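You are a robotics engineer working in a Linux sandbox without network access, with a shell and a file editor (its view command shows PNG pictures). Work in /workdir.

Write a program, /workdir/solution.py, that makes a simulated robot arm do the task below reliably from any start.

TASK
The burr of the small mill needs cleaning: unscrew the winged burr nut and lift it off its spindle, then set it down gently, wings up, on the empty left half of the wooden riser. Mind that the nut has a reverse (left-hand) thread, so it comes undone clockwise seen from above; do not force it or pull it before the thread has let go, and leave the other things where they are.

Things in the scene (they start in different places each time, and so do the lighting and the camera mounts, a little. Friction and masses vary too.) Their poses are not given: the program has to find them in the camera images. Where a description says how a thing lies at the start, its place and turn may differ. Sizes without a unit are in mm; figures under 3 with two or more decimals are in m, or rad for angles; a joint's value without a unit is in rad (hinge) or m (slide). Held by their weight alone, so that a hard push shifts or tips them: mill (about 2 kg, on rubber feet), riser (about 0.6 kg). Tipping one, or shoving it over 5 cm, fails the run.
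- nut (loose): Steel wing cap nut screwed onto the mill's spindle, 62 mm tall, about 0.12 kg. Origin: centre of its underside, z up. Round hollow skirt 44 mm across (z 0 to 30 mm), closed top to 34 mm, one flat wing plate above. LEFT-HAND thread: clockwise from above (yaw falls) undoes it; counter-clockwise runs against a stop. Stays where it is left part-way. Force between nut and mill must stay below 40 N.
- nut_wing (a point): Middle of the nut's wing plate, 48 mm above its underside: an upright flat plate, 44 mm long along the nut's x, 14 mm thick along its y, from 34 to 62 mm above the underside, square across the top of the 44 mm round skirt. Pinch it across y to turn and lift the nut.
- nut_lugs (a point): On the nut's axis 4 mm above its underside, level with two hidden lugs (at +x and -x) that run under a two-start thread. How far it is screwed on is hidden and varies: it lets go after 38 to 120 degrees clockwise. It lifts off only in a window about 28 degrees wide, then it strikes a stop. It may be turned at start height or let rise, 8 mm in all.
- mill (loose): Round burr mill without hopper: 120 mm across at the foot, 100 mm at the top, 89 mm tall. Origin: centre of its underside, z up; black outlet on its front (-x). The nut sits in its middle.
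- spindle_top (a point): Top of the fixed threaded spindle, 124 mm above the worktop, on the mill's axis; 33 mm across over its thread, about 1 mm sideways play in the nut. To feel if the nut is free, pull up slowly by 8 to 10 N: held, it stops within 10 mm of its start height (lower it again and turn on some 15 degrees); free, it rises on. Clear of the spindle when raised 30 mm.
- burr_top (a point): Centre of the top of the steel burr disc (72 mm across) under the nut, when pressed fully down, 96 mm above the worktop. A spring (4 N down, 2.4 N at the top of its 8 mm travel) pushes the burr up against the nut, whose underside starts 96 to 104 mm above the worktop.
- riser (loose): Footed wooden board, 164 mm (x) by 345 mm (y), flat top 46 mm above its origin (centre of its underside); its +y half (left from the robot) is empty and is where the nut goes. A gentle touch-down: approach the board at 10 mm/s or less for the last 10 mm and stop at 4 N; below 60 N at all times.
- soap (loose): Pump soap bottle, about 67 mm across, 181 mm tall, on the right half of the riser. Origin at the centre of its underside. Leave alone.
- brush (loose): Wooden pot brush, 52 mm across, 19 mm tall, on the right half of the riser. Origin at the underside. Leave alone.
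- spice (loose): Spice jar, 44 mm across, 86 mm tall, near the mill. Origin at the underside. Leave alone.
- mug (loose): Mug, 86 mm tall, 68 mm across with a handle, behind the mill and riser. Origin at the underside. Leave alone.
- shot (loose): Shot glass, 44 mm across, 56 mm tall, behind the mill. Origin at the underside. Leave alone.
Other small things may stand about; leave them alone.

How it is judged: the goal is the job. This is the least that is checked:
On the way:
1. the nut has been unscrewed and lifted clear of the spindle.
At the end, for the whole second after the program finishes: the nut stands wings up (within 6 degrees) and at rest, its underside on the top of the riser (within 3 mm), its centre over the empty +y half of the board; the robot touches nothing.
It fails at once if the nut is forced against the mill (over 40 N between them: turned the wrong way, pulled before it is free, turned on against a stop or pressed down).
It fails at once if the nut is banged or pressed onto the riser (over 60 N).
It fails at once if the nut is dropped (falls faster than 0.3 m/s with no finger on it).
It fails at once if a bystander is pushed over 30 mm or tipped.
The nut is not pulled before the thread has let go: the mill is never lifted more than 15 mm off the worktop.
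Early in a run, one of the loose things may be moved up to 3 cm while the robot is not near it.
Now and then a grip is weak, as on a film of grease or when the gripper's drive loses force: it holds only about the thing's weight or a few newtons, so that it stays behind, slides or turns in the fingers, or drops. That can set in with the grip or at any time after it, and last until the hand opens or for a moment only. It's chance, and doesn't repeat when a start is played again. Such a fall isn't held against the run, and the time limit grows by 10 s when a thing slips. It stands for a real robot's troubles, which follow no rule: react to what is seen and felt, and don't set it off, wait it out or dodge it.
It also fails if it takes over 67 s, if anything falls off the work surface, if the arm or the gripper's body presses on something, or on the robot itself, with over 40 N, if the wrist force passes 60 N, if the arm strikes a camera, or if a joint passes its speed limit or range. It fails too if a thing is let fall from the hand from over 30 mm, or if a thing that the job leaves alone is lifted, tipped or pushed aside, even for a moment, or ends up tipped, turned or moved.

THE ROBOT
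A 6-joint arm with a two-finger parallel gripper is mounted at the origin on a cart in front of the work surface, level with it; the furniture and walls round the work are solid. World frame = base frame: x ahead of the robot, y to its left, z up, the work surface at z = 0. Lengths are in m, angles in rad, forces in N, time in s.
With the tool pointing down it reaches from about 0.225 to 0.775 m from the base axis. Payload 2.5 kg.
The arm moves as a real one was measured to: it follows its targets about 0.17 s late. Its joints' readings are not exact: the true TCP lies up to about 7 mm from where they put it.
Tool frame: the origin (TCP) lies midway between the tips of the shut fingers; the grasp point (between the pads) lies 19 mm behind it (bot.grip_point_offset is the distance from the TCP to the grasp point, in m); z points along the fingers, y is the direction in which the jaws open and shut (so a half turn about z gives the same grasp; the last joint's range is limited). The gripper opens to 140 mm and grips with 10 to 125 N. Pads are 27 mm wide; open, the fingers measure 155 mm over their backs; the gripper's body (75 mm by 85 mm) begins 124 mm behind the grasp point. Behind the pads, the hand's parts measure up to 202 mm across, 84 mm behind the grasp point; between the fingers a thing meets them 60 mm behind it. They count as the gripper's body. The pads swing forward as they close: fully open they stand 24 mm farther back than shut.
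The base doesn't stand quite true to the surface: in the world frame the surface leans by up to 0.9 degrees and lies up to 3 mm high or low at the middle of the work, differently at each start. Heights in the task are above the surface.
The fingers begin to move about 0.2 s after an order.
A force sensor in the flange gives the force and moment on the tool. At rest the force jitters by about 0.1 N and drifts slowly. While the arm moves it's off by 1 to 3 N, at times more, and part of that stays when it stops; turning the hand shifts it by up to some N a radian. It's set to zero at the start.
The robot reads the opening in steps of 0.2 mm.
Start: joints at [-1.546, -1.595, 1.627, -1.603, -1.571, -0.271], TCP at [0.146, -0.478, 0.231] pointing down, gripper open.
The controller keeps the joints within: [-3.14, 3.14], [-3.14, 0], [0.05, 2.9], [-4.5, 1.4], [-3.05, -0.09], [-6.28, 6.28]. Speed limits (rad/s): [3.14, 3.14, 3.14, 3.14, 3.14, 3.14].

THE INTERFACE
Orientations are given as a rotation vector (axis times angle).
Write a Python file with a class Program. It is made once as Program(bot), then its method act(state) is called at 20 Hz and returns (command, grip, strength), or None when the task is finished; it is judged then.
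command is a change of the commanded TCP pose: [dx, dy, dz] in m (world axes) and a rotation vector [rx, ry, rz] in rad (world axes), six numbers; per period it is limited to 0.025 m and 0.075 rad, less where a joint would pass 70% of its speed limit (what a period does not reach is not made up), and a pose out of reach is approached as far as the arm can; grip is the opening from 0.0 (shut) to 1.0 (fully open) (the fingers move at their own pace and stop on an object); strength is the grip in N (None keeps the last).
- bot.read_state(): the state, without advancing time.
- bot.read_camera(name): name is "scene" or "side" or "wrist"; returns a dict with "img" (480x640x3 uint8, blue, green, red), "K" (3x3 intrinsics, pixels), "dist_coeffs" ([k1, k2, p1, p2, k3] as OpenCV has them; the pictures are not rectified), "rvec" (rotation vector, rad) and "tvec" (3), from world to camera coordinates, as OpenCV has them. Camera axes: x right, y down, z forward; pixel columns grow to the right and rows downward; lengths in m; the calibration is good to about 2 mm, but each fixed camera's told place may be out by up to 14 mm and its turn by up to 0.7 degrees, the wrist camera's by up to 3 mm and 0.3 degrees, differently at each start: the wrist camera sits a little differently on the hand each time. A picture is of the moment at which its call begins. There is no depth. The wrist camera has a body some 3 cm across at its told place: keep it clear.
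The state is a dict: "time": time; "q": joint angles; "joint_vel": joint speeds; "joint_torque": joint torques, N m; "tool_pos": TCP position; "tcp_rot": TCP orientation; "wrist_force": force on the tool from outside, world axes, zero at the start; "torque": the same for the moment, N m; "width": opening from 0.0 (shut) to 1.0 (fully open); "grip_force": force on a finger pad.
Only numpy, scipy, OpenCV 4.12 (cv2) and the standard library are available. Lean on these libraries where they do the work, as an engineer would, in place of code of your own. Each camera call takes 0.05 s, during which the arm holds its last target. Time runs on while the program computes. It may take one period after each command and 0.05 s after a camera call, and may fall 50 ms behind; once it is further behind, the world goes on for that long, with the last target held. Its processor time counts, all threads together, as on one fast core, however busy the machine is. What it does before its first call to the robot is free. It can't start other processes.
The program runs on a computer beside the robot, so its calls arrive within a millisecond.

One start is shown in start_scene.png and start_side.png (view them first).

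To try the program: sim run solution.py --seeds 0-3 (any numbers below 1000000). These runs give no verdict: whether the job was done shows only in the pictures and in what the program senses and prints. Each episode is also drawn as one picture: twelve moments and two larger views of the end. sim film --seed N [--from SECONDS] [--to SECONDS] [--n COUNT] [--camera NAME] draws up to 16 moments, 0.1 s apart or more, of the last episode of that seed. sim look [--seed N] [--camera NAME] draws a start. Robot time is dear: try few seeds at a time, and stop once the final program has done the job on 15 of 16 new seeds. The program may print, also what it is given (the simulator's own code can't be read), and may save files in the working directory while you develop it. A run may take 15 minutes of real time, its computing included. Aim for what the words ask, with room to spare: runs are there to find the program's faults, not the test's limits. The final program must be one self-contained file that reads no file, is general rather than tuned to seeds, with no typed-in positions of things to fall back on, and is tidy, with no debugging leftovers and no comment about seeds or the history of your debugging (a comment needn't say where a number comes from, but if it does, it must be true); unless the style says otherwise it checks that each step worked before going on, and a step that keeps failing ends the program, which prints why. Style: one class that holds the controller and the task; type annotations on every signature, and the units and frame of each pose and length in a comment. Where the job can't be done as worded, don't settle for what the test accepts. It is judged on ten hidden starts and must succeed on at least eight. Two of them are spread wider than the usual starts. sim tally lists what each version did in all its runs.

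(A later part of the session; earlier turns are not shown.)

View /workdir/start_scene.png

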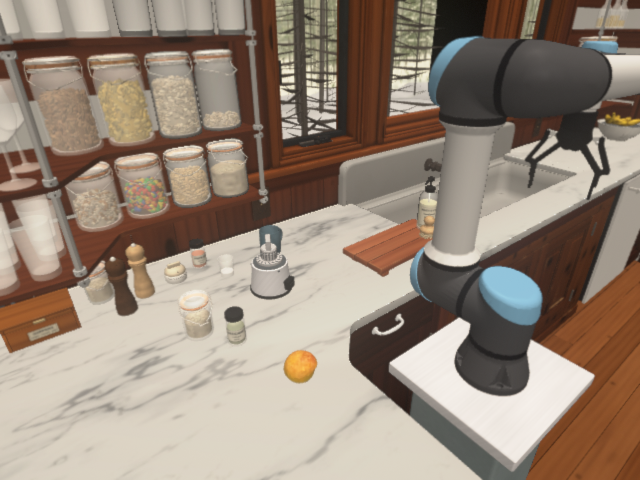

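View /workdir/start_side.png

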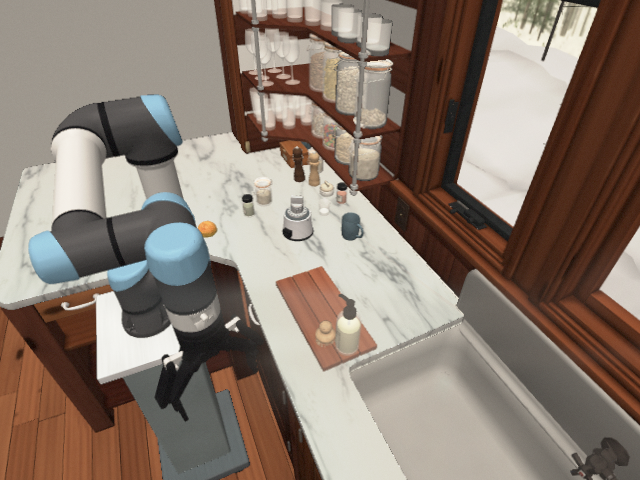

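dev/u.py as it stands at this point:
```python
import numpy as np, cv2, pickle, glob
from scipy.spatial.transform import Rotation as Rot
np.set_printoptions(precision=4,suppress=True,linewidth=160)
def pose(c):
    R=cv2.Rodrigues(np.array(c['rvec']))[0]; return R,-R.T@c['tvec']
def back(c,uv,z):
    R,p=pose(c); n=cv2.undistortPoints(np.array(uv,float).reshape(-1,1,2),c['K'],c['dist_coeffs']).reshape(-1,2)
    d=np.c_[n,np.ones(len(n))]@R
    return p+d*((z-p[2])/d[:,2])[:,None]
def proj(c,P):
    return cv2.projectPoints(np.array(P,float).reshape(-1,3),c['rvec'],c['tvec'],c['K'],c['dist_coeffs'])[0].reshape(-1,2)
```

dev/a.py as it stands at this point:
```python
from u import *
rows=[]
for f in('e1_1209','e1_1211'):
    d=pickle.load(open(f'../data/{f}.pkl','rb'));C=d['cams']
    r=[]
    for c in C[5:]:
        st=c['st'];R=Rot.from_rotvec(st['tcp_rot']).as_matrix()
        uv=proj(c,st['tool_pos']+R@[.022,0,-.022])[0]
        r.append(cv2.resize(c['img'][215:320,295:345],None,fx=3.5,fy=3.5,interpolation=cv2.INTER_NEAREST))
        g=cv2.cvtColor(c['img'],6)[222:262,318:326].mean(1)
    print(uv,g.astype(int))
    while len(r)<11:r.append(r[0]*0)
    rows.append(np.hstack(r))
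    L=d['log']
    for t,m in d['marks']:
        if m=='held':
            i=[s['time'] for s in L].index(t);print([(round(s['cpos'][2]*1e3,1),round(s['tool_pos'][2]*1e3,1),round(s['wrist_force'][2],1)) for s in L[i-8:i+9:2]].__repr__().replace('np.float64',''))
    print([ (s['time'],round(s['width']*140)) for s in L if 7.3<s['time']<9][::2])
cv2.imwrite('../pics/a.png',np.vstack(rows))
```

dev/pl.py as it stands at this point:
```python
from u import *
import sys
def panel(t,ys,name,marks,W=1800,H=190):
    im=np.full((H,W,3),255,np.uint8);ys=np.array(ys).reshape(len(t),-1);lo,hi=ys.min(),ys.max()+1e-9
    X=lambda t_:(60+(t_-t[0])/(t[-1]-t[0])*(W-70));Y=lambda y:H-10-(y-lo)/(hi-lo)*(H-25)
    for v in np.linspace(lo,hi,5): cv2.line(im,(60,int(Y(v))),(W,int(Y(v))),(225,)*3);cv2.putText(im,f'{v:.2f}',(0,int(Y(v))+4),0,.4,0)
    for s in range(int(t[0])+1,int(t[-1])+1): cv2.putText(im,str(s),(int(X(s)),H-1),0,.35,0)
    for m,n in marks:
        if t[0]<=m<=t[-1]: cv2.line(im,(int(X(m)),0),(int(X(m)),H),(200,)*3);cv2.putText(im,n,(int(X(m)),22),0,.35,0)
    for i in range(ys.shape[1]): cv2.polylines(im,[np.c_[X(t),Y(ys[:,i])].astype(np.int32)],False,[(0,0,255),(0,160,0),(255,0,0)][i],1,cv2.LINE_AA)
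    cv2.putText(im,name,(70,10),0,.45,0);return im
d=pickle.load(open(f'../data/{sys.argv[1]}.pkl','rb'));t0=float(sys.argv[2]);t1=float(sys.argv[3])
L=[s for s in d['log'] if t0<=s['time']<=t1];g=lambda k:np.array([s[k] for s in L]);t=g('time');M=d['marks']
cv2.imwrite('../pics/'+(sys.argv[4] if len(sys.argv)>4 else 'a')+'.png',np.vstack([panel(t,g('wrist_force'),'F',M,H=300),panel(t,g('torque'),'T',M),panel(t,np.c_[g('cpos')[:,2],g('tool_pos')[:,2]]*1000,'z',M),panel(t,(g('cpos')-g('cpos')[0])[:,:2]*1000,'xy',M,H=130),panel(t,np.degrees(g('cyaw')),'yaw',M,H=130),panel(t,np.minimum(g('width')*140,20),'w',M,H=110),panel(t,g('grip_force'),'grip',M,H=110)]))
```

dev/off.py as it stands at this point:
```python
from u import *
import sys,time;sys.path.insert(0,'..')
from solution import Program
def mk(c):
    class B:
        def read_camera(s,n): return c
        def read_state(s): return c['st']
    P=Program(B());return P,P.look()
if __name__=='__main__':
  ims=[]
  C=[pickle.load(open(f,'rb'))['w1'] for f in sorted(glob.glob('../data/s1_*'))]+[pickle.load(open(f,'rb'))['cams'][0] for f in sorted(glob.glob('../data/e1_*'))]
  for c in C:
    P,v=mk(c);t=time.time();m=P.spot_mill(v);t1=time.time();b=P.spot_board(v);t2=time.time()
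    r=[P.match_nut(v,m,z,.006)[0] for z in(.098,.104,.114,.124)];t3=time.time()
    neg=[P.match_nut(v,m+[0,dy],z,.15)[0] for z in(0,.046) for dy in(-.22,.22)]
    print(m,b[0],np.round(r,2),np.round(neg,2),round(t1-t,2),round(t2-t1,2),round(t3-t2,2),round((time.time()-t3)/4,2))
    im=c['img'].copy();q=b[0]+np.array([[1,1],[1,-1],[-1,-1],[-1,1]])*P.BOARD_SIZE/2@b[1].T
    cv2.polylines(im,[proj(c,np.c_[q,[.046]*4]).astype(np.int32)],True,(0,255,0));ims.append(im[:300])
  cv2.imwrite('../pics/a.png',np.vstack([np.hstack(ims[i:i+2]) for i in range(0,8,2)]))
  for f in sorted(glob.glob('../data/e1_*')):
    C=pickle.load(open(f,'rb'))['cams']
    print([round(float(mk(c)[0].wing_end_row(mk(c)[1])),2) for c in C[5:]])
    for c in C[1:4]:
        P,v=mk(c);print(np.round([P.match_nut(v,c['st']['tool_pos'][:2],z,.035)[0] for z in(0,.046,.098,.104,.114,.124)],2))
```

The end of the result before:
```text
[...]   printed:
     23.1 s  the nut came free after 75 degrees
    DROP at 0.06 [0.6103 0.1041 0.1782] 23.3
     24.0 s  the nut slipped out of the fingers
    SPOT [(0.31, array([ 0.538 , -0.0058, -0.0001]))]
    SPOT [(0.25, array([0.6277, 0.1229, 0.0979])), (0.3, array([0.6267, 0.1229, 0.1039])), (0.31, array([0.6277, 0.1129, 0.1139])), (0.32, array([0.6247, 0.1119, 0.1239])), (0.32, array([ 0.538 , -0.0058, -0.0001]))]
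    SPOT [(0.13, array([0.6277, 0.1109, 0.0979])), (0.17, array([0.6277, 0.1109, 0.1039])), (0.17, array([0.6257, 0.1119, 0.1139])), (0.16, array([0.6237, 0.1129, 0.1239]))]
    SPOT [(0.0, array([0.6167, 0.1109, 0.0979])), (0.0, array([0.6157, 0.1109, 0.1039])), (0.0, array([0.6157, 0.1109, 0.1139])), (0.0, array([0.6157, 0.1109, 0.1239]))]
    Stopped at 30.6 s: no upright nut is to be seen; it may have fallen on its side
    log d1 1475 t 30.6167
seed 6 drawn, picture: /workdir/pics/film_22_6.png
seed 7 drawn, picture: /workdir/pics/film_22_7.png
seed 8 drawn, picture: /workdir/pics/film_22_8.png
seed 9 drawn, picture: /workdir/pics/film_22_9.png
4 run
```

```bash
cd /workdir/dev; cat > a.py <<'E'
from u import *
R=[]
for f in('n1_1427','n1_1429','d1_1465','d1_1468','d1_1469','d1_1475'):
    d=pickle.load(open(f'../data/{f}.pkl','rb'));C=d['cams']
    R.append(np.hstack([c['img'][:330,80:560] for c in C[-4:]]))
    print(f,np.round([v*1000 for t,v in d['slide']],1))
cv2.imwrite('../pics/a.png',np.vstack(R))
E
python3 a.py; python3 pl.py n1_1429 24 37 b
```

View /workdir/pics/a.png

View /workdir/pics/b.png

```text
n1_1427 [-0.   0.  -0.  -0.  -0.   0.   0.   0.   0.   0.   0.1  0.   0.1  0.   0.1  0.1  0.1]
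n1_1429 [-0.1 -0.1 -0.1 -0.1 -0.1 -0.1 -0.  -0.  -0.   0.   0.   0.   0.   0.1  0.1  0.1  0.1  0.1  0.1  0.2  0.1  0.1  0.2  0.2  0.3]
d1_1465 [0.1 0.1 0.1 0.1 0.1 0.1 0.1 0.1 0.1 0.1 0.1]
d1_1468 [-0.1 -0.1 -0.1 -0.1 -0.1 -0.1 -0.1 -0.1 -0.1 -0.  -0.  -0.   0.   0.   0.   0.   0.   0.   0.   0.   0. ]
d1_1469 [-0.1 -0.1 -0.1 -0.1 -0.1 -0.1 -0.1 -0.1 -0.1 -0.1 -0.1 -0.1 -0. ]
d1_1475 [0.2 0.2 0.2 0.2 0.2 0.2 0.2 0.2 0.2 0.2 0.2 0.2 0.2 0.2 0.2 0.3]
```

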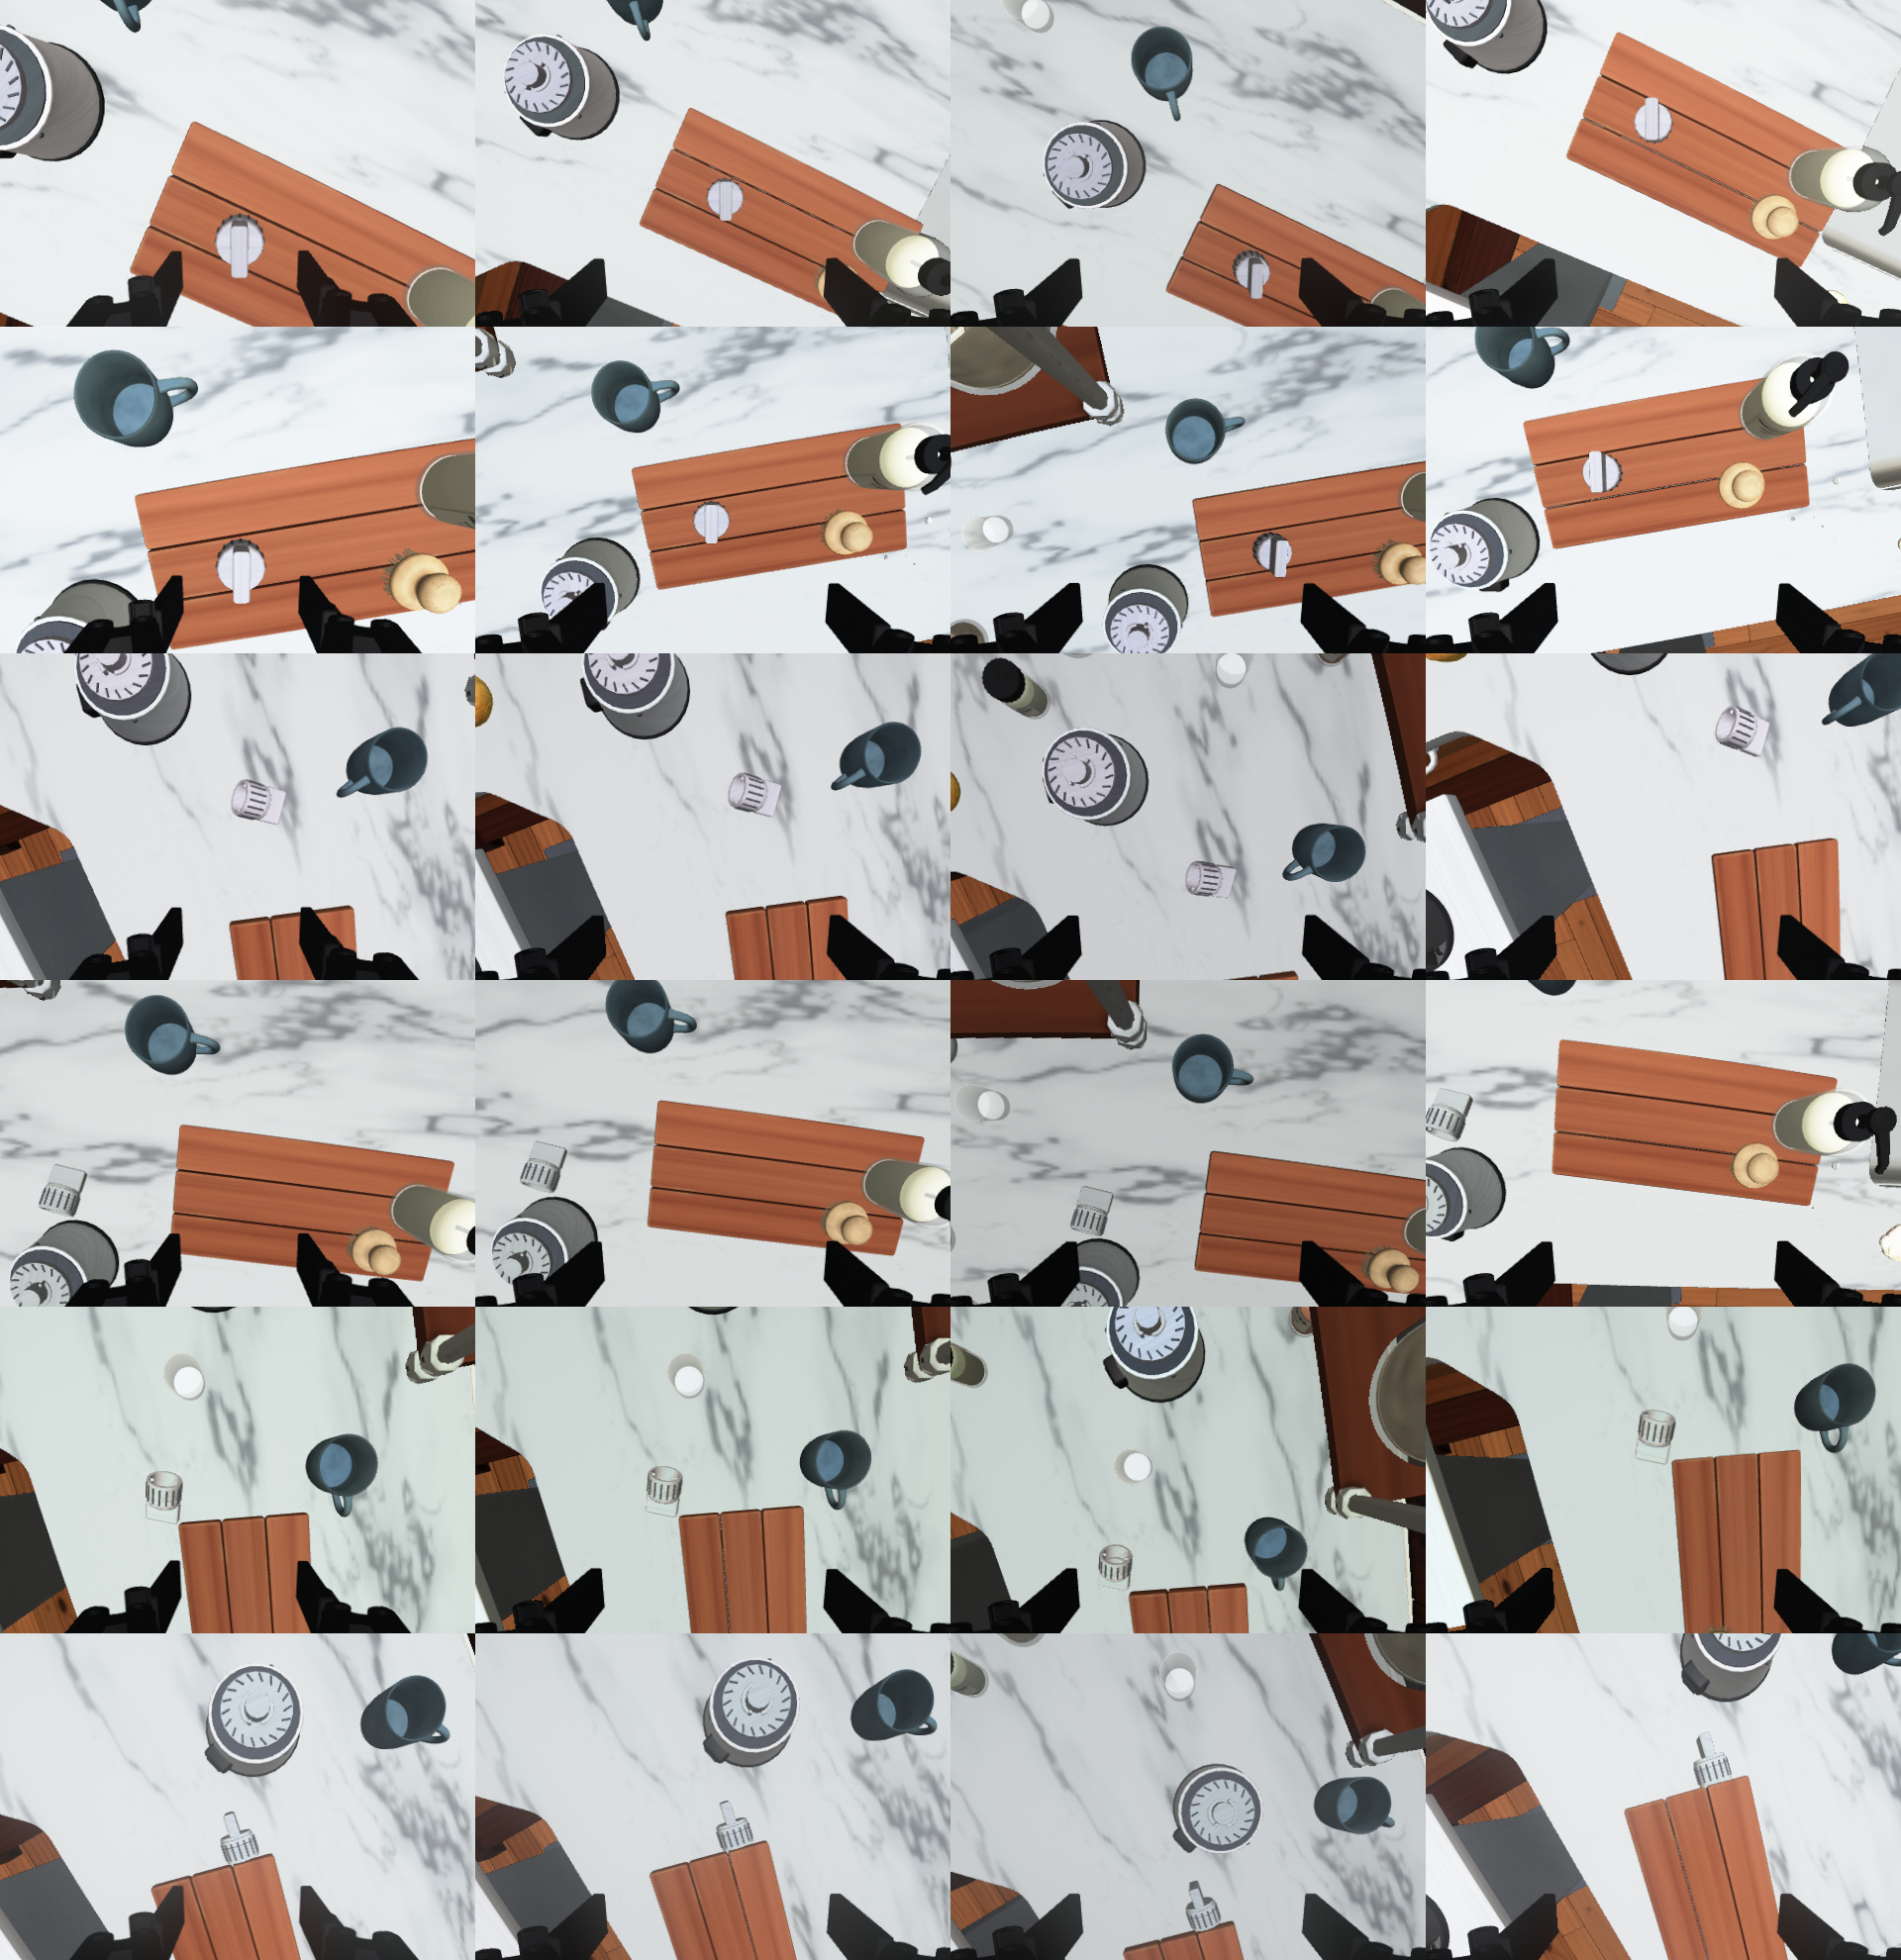

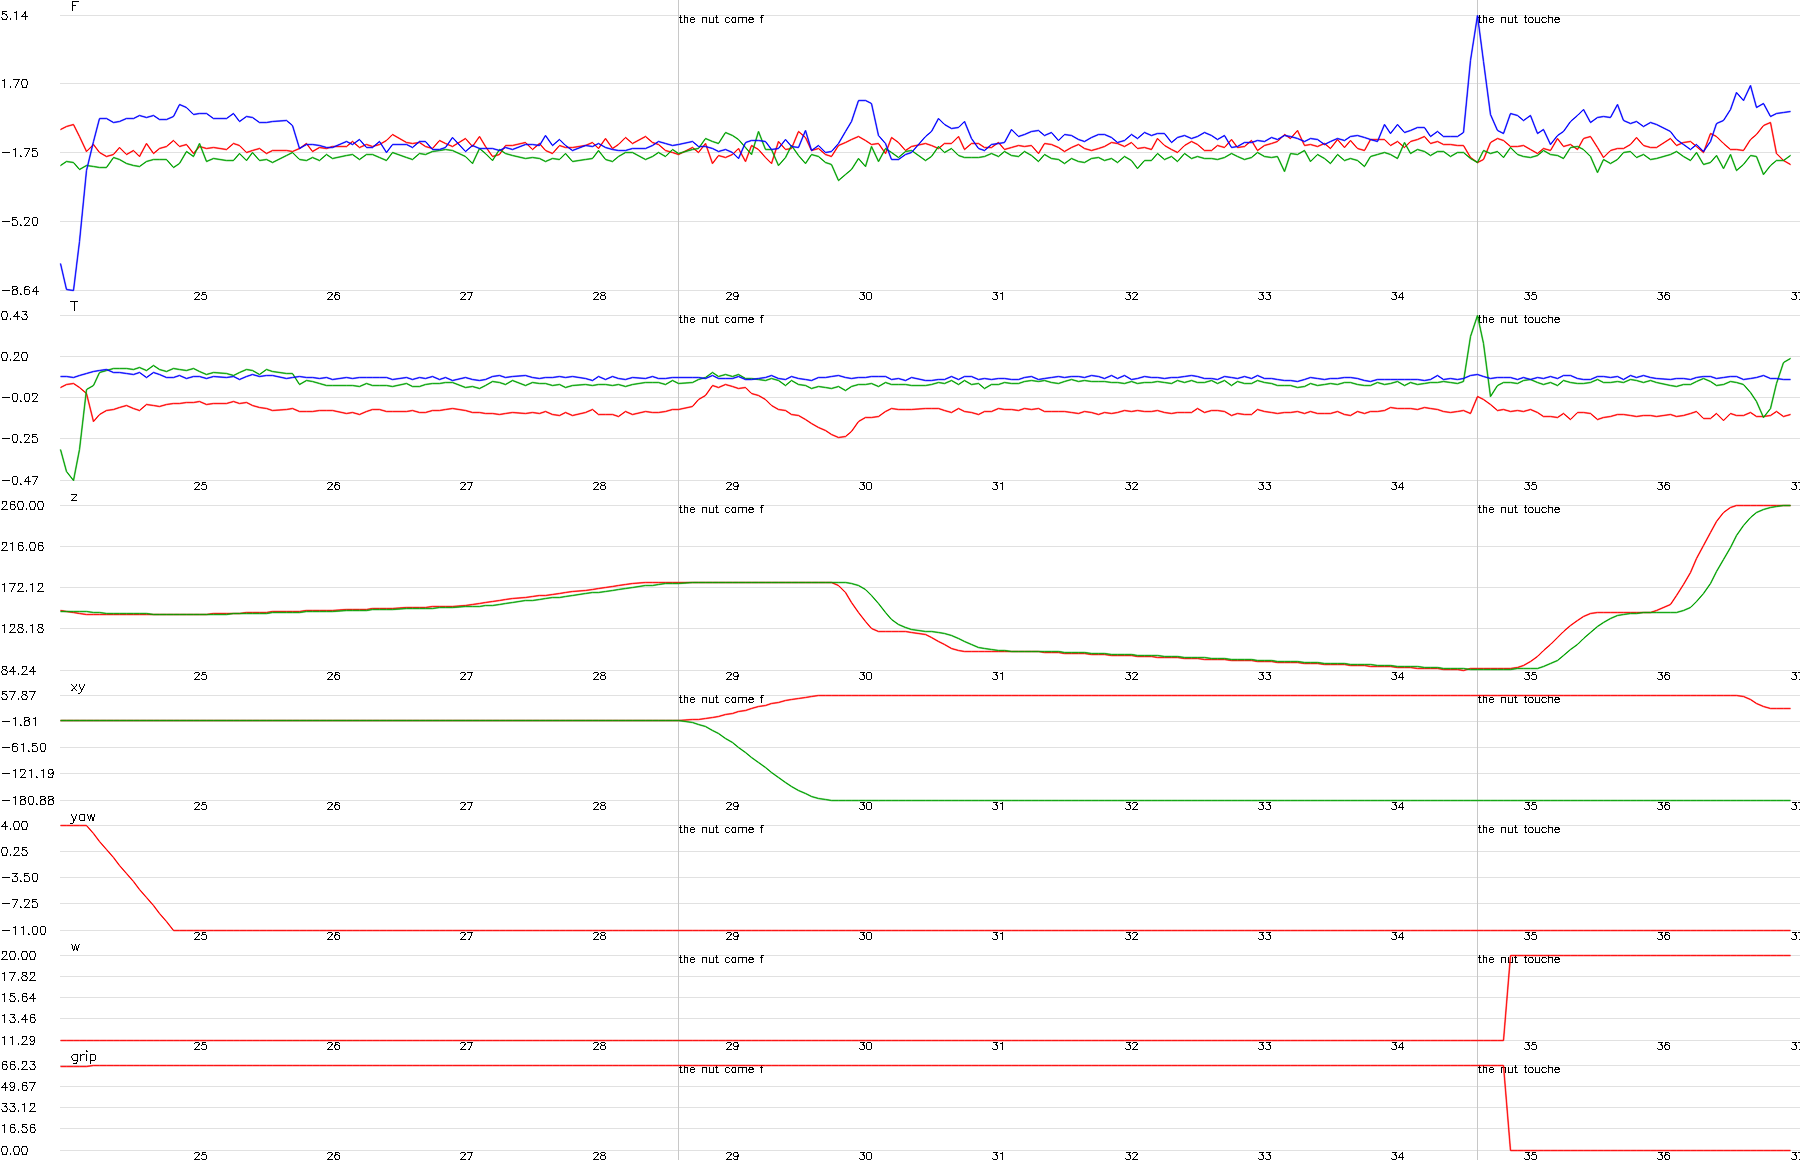

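```bash
cd /workdir/dev; cat > a.py <<'E'
from u import *
d=pickle.load(open(sorted(glob.glob('../data/s1_*'))[0],'rb'))
rows=[]
for n in('scene','side'):
    r=[]
    for z in (0.0,.1,.2,.3):
        X,Y=np.meshgrid(np.arange(1.1,.3,-.002),np.arange(.8,-.1,-.002),indexing='ij')
        uv=proj(d[n],np.c_[X.ravel(),Y.ravel(),0*X.ravel()+z]).astype(np.float32).reshape(*X.shape,2)
        im=cv2.remap(d[n]['img'],uv,None,cv2.INTER_LINEAR)
        for k in range(0,450,50):
            cv2.line(im,(k,0),(k,400),(0,255,0));cv2.line(im,(0,k),(450,k),(0,255,0))
            cv2.putText(im,f'{.8-k*.002:.1f}',(k+2,395),0,.4,(255,0,0));cv2.putText(im,f'{1.1-k*.002:.1f}',(2,k+12),0,.4,(255,255,0))
        r.append(im)
    rows.append(np.hstack(r))
cv2.imwrite('../pics/a.png',np.vstack(rows))
for f in sorted(glob.glob('../data/[dn]1_*')):
    d=pickle.load(open(f,'rb'));print(f,d['cams'][2]['st']['tool_pos'],np.degrees(Rot.from_rotvec(d['cams'][2]['st']['tcp_rot']).as_euler('ZYX')[0]))
E
python3 a.py
```

View /workdir/pics/a.png

View /workdir/pics/film_22_8.png

```text
../data/d1_1465.pkl [0.4679 0.2656 0.204 ] 115.9813254643443
../data/d1_1468.pkl [0.4467 0.198  0.204 ] 106.97786667254427
../data/d1_1469.pkl [0.6066 0.3223 0.204 ] 137.9842798838135
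../data/d1_1475.pkl [0.619  0.1159 0.204 ] 137.9829047832004
../data/n1_1427.pkl [0.5614 0.1285 0.204 ] 98.97754237251385
../data/n1_1429.pkl [0.5089 0.1545 0.204 ] 108.97863528074672
```

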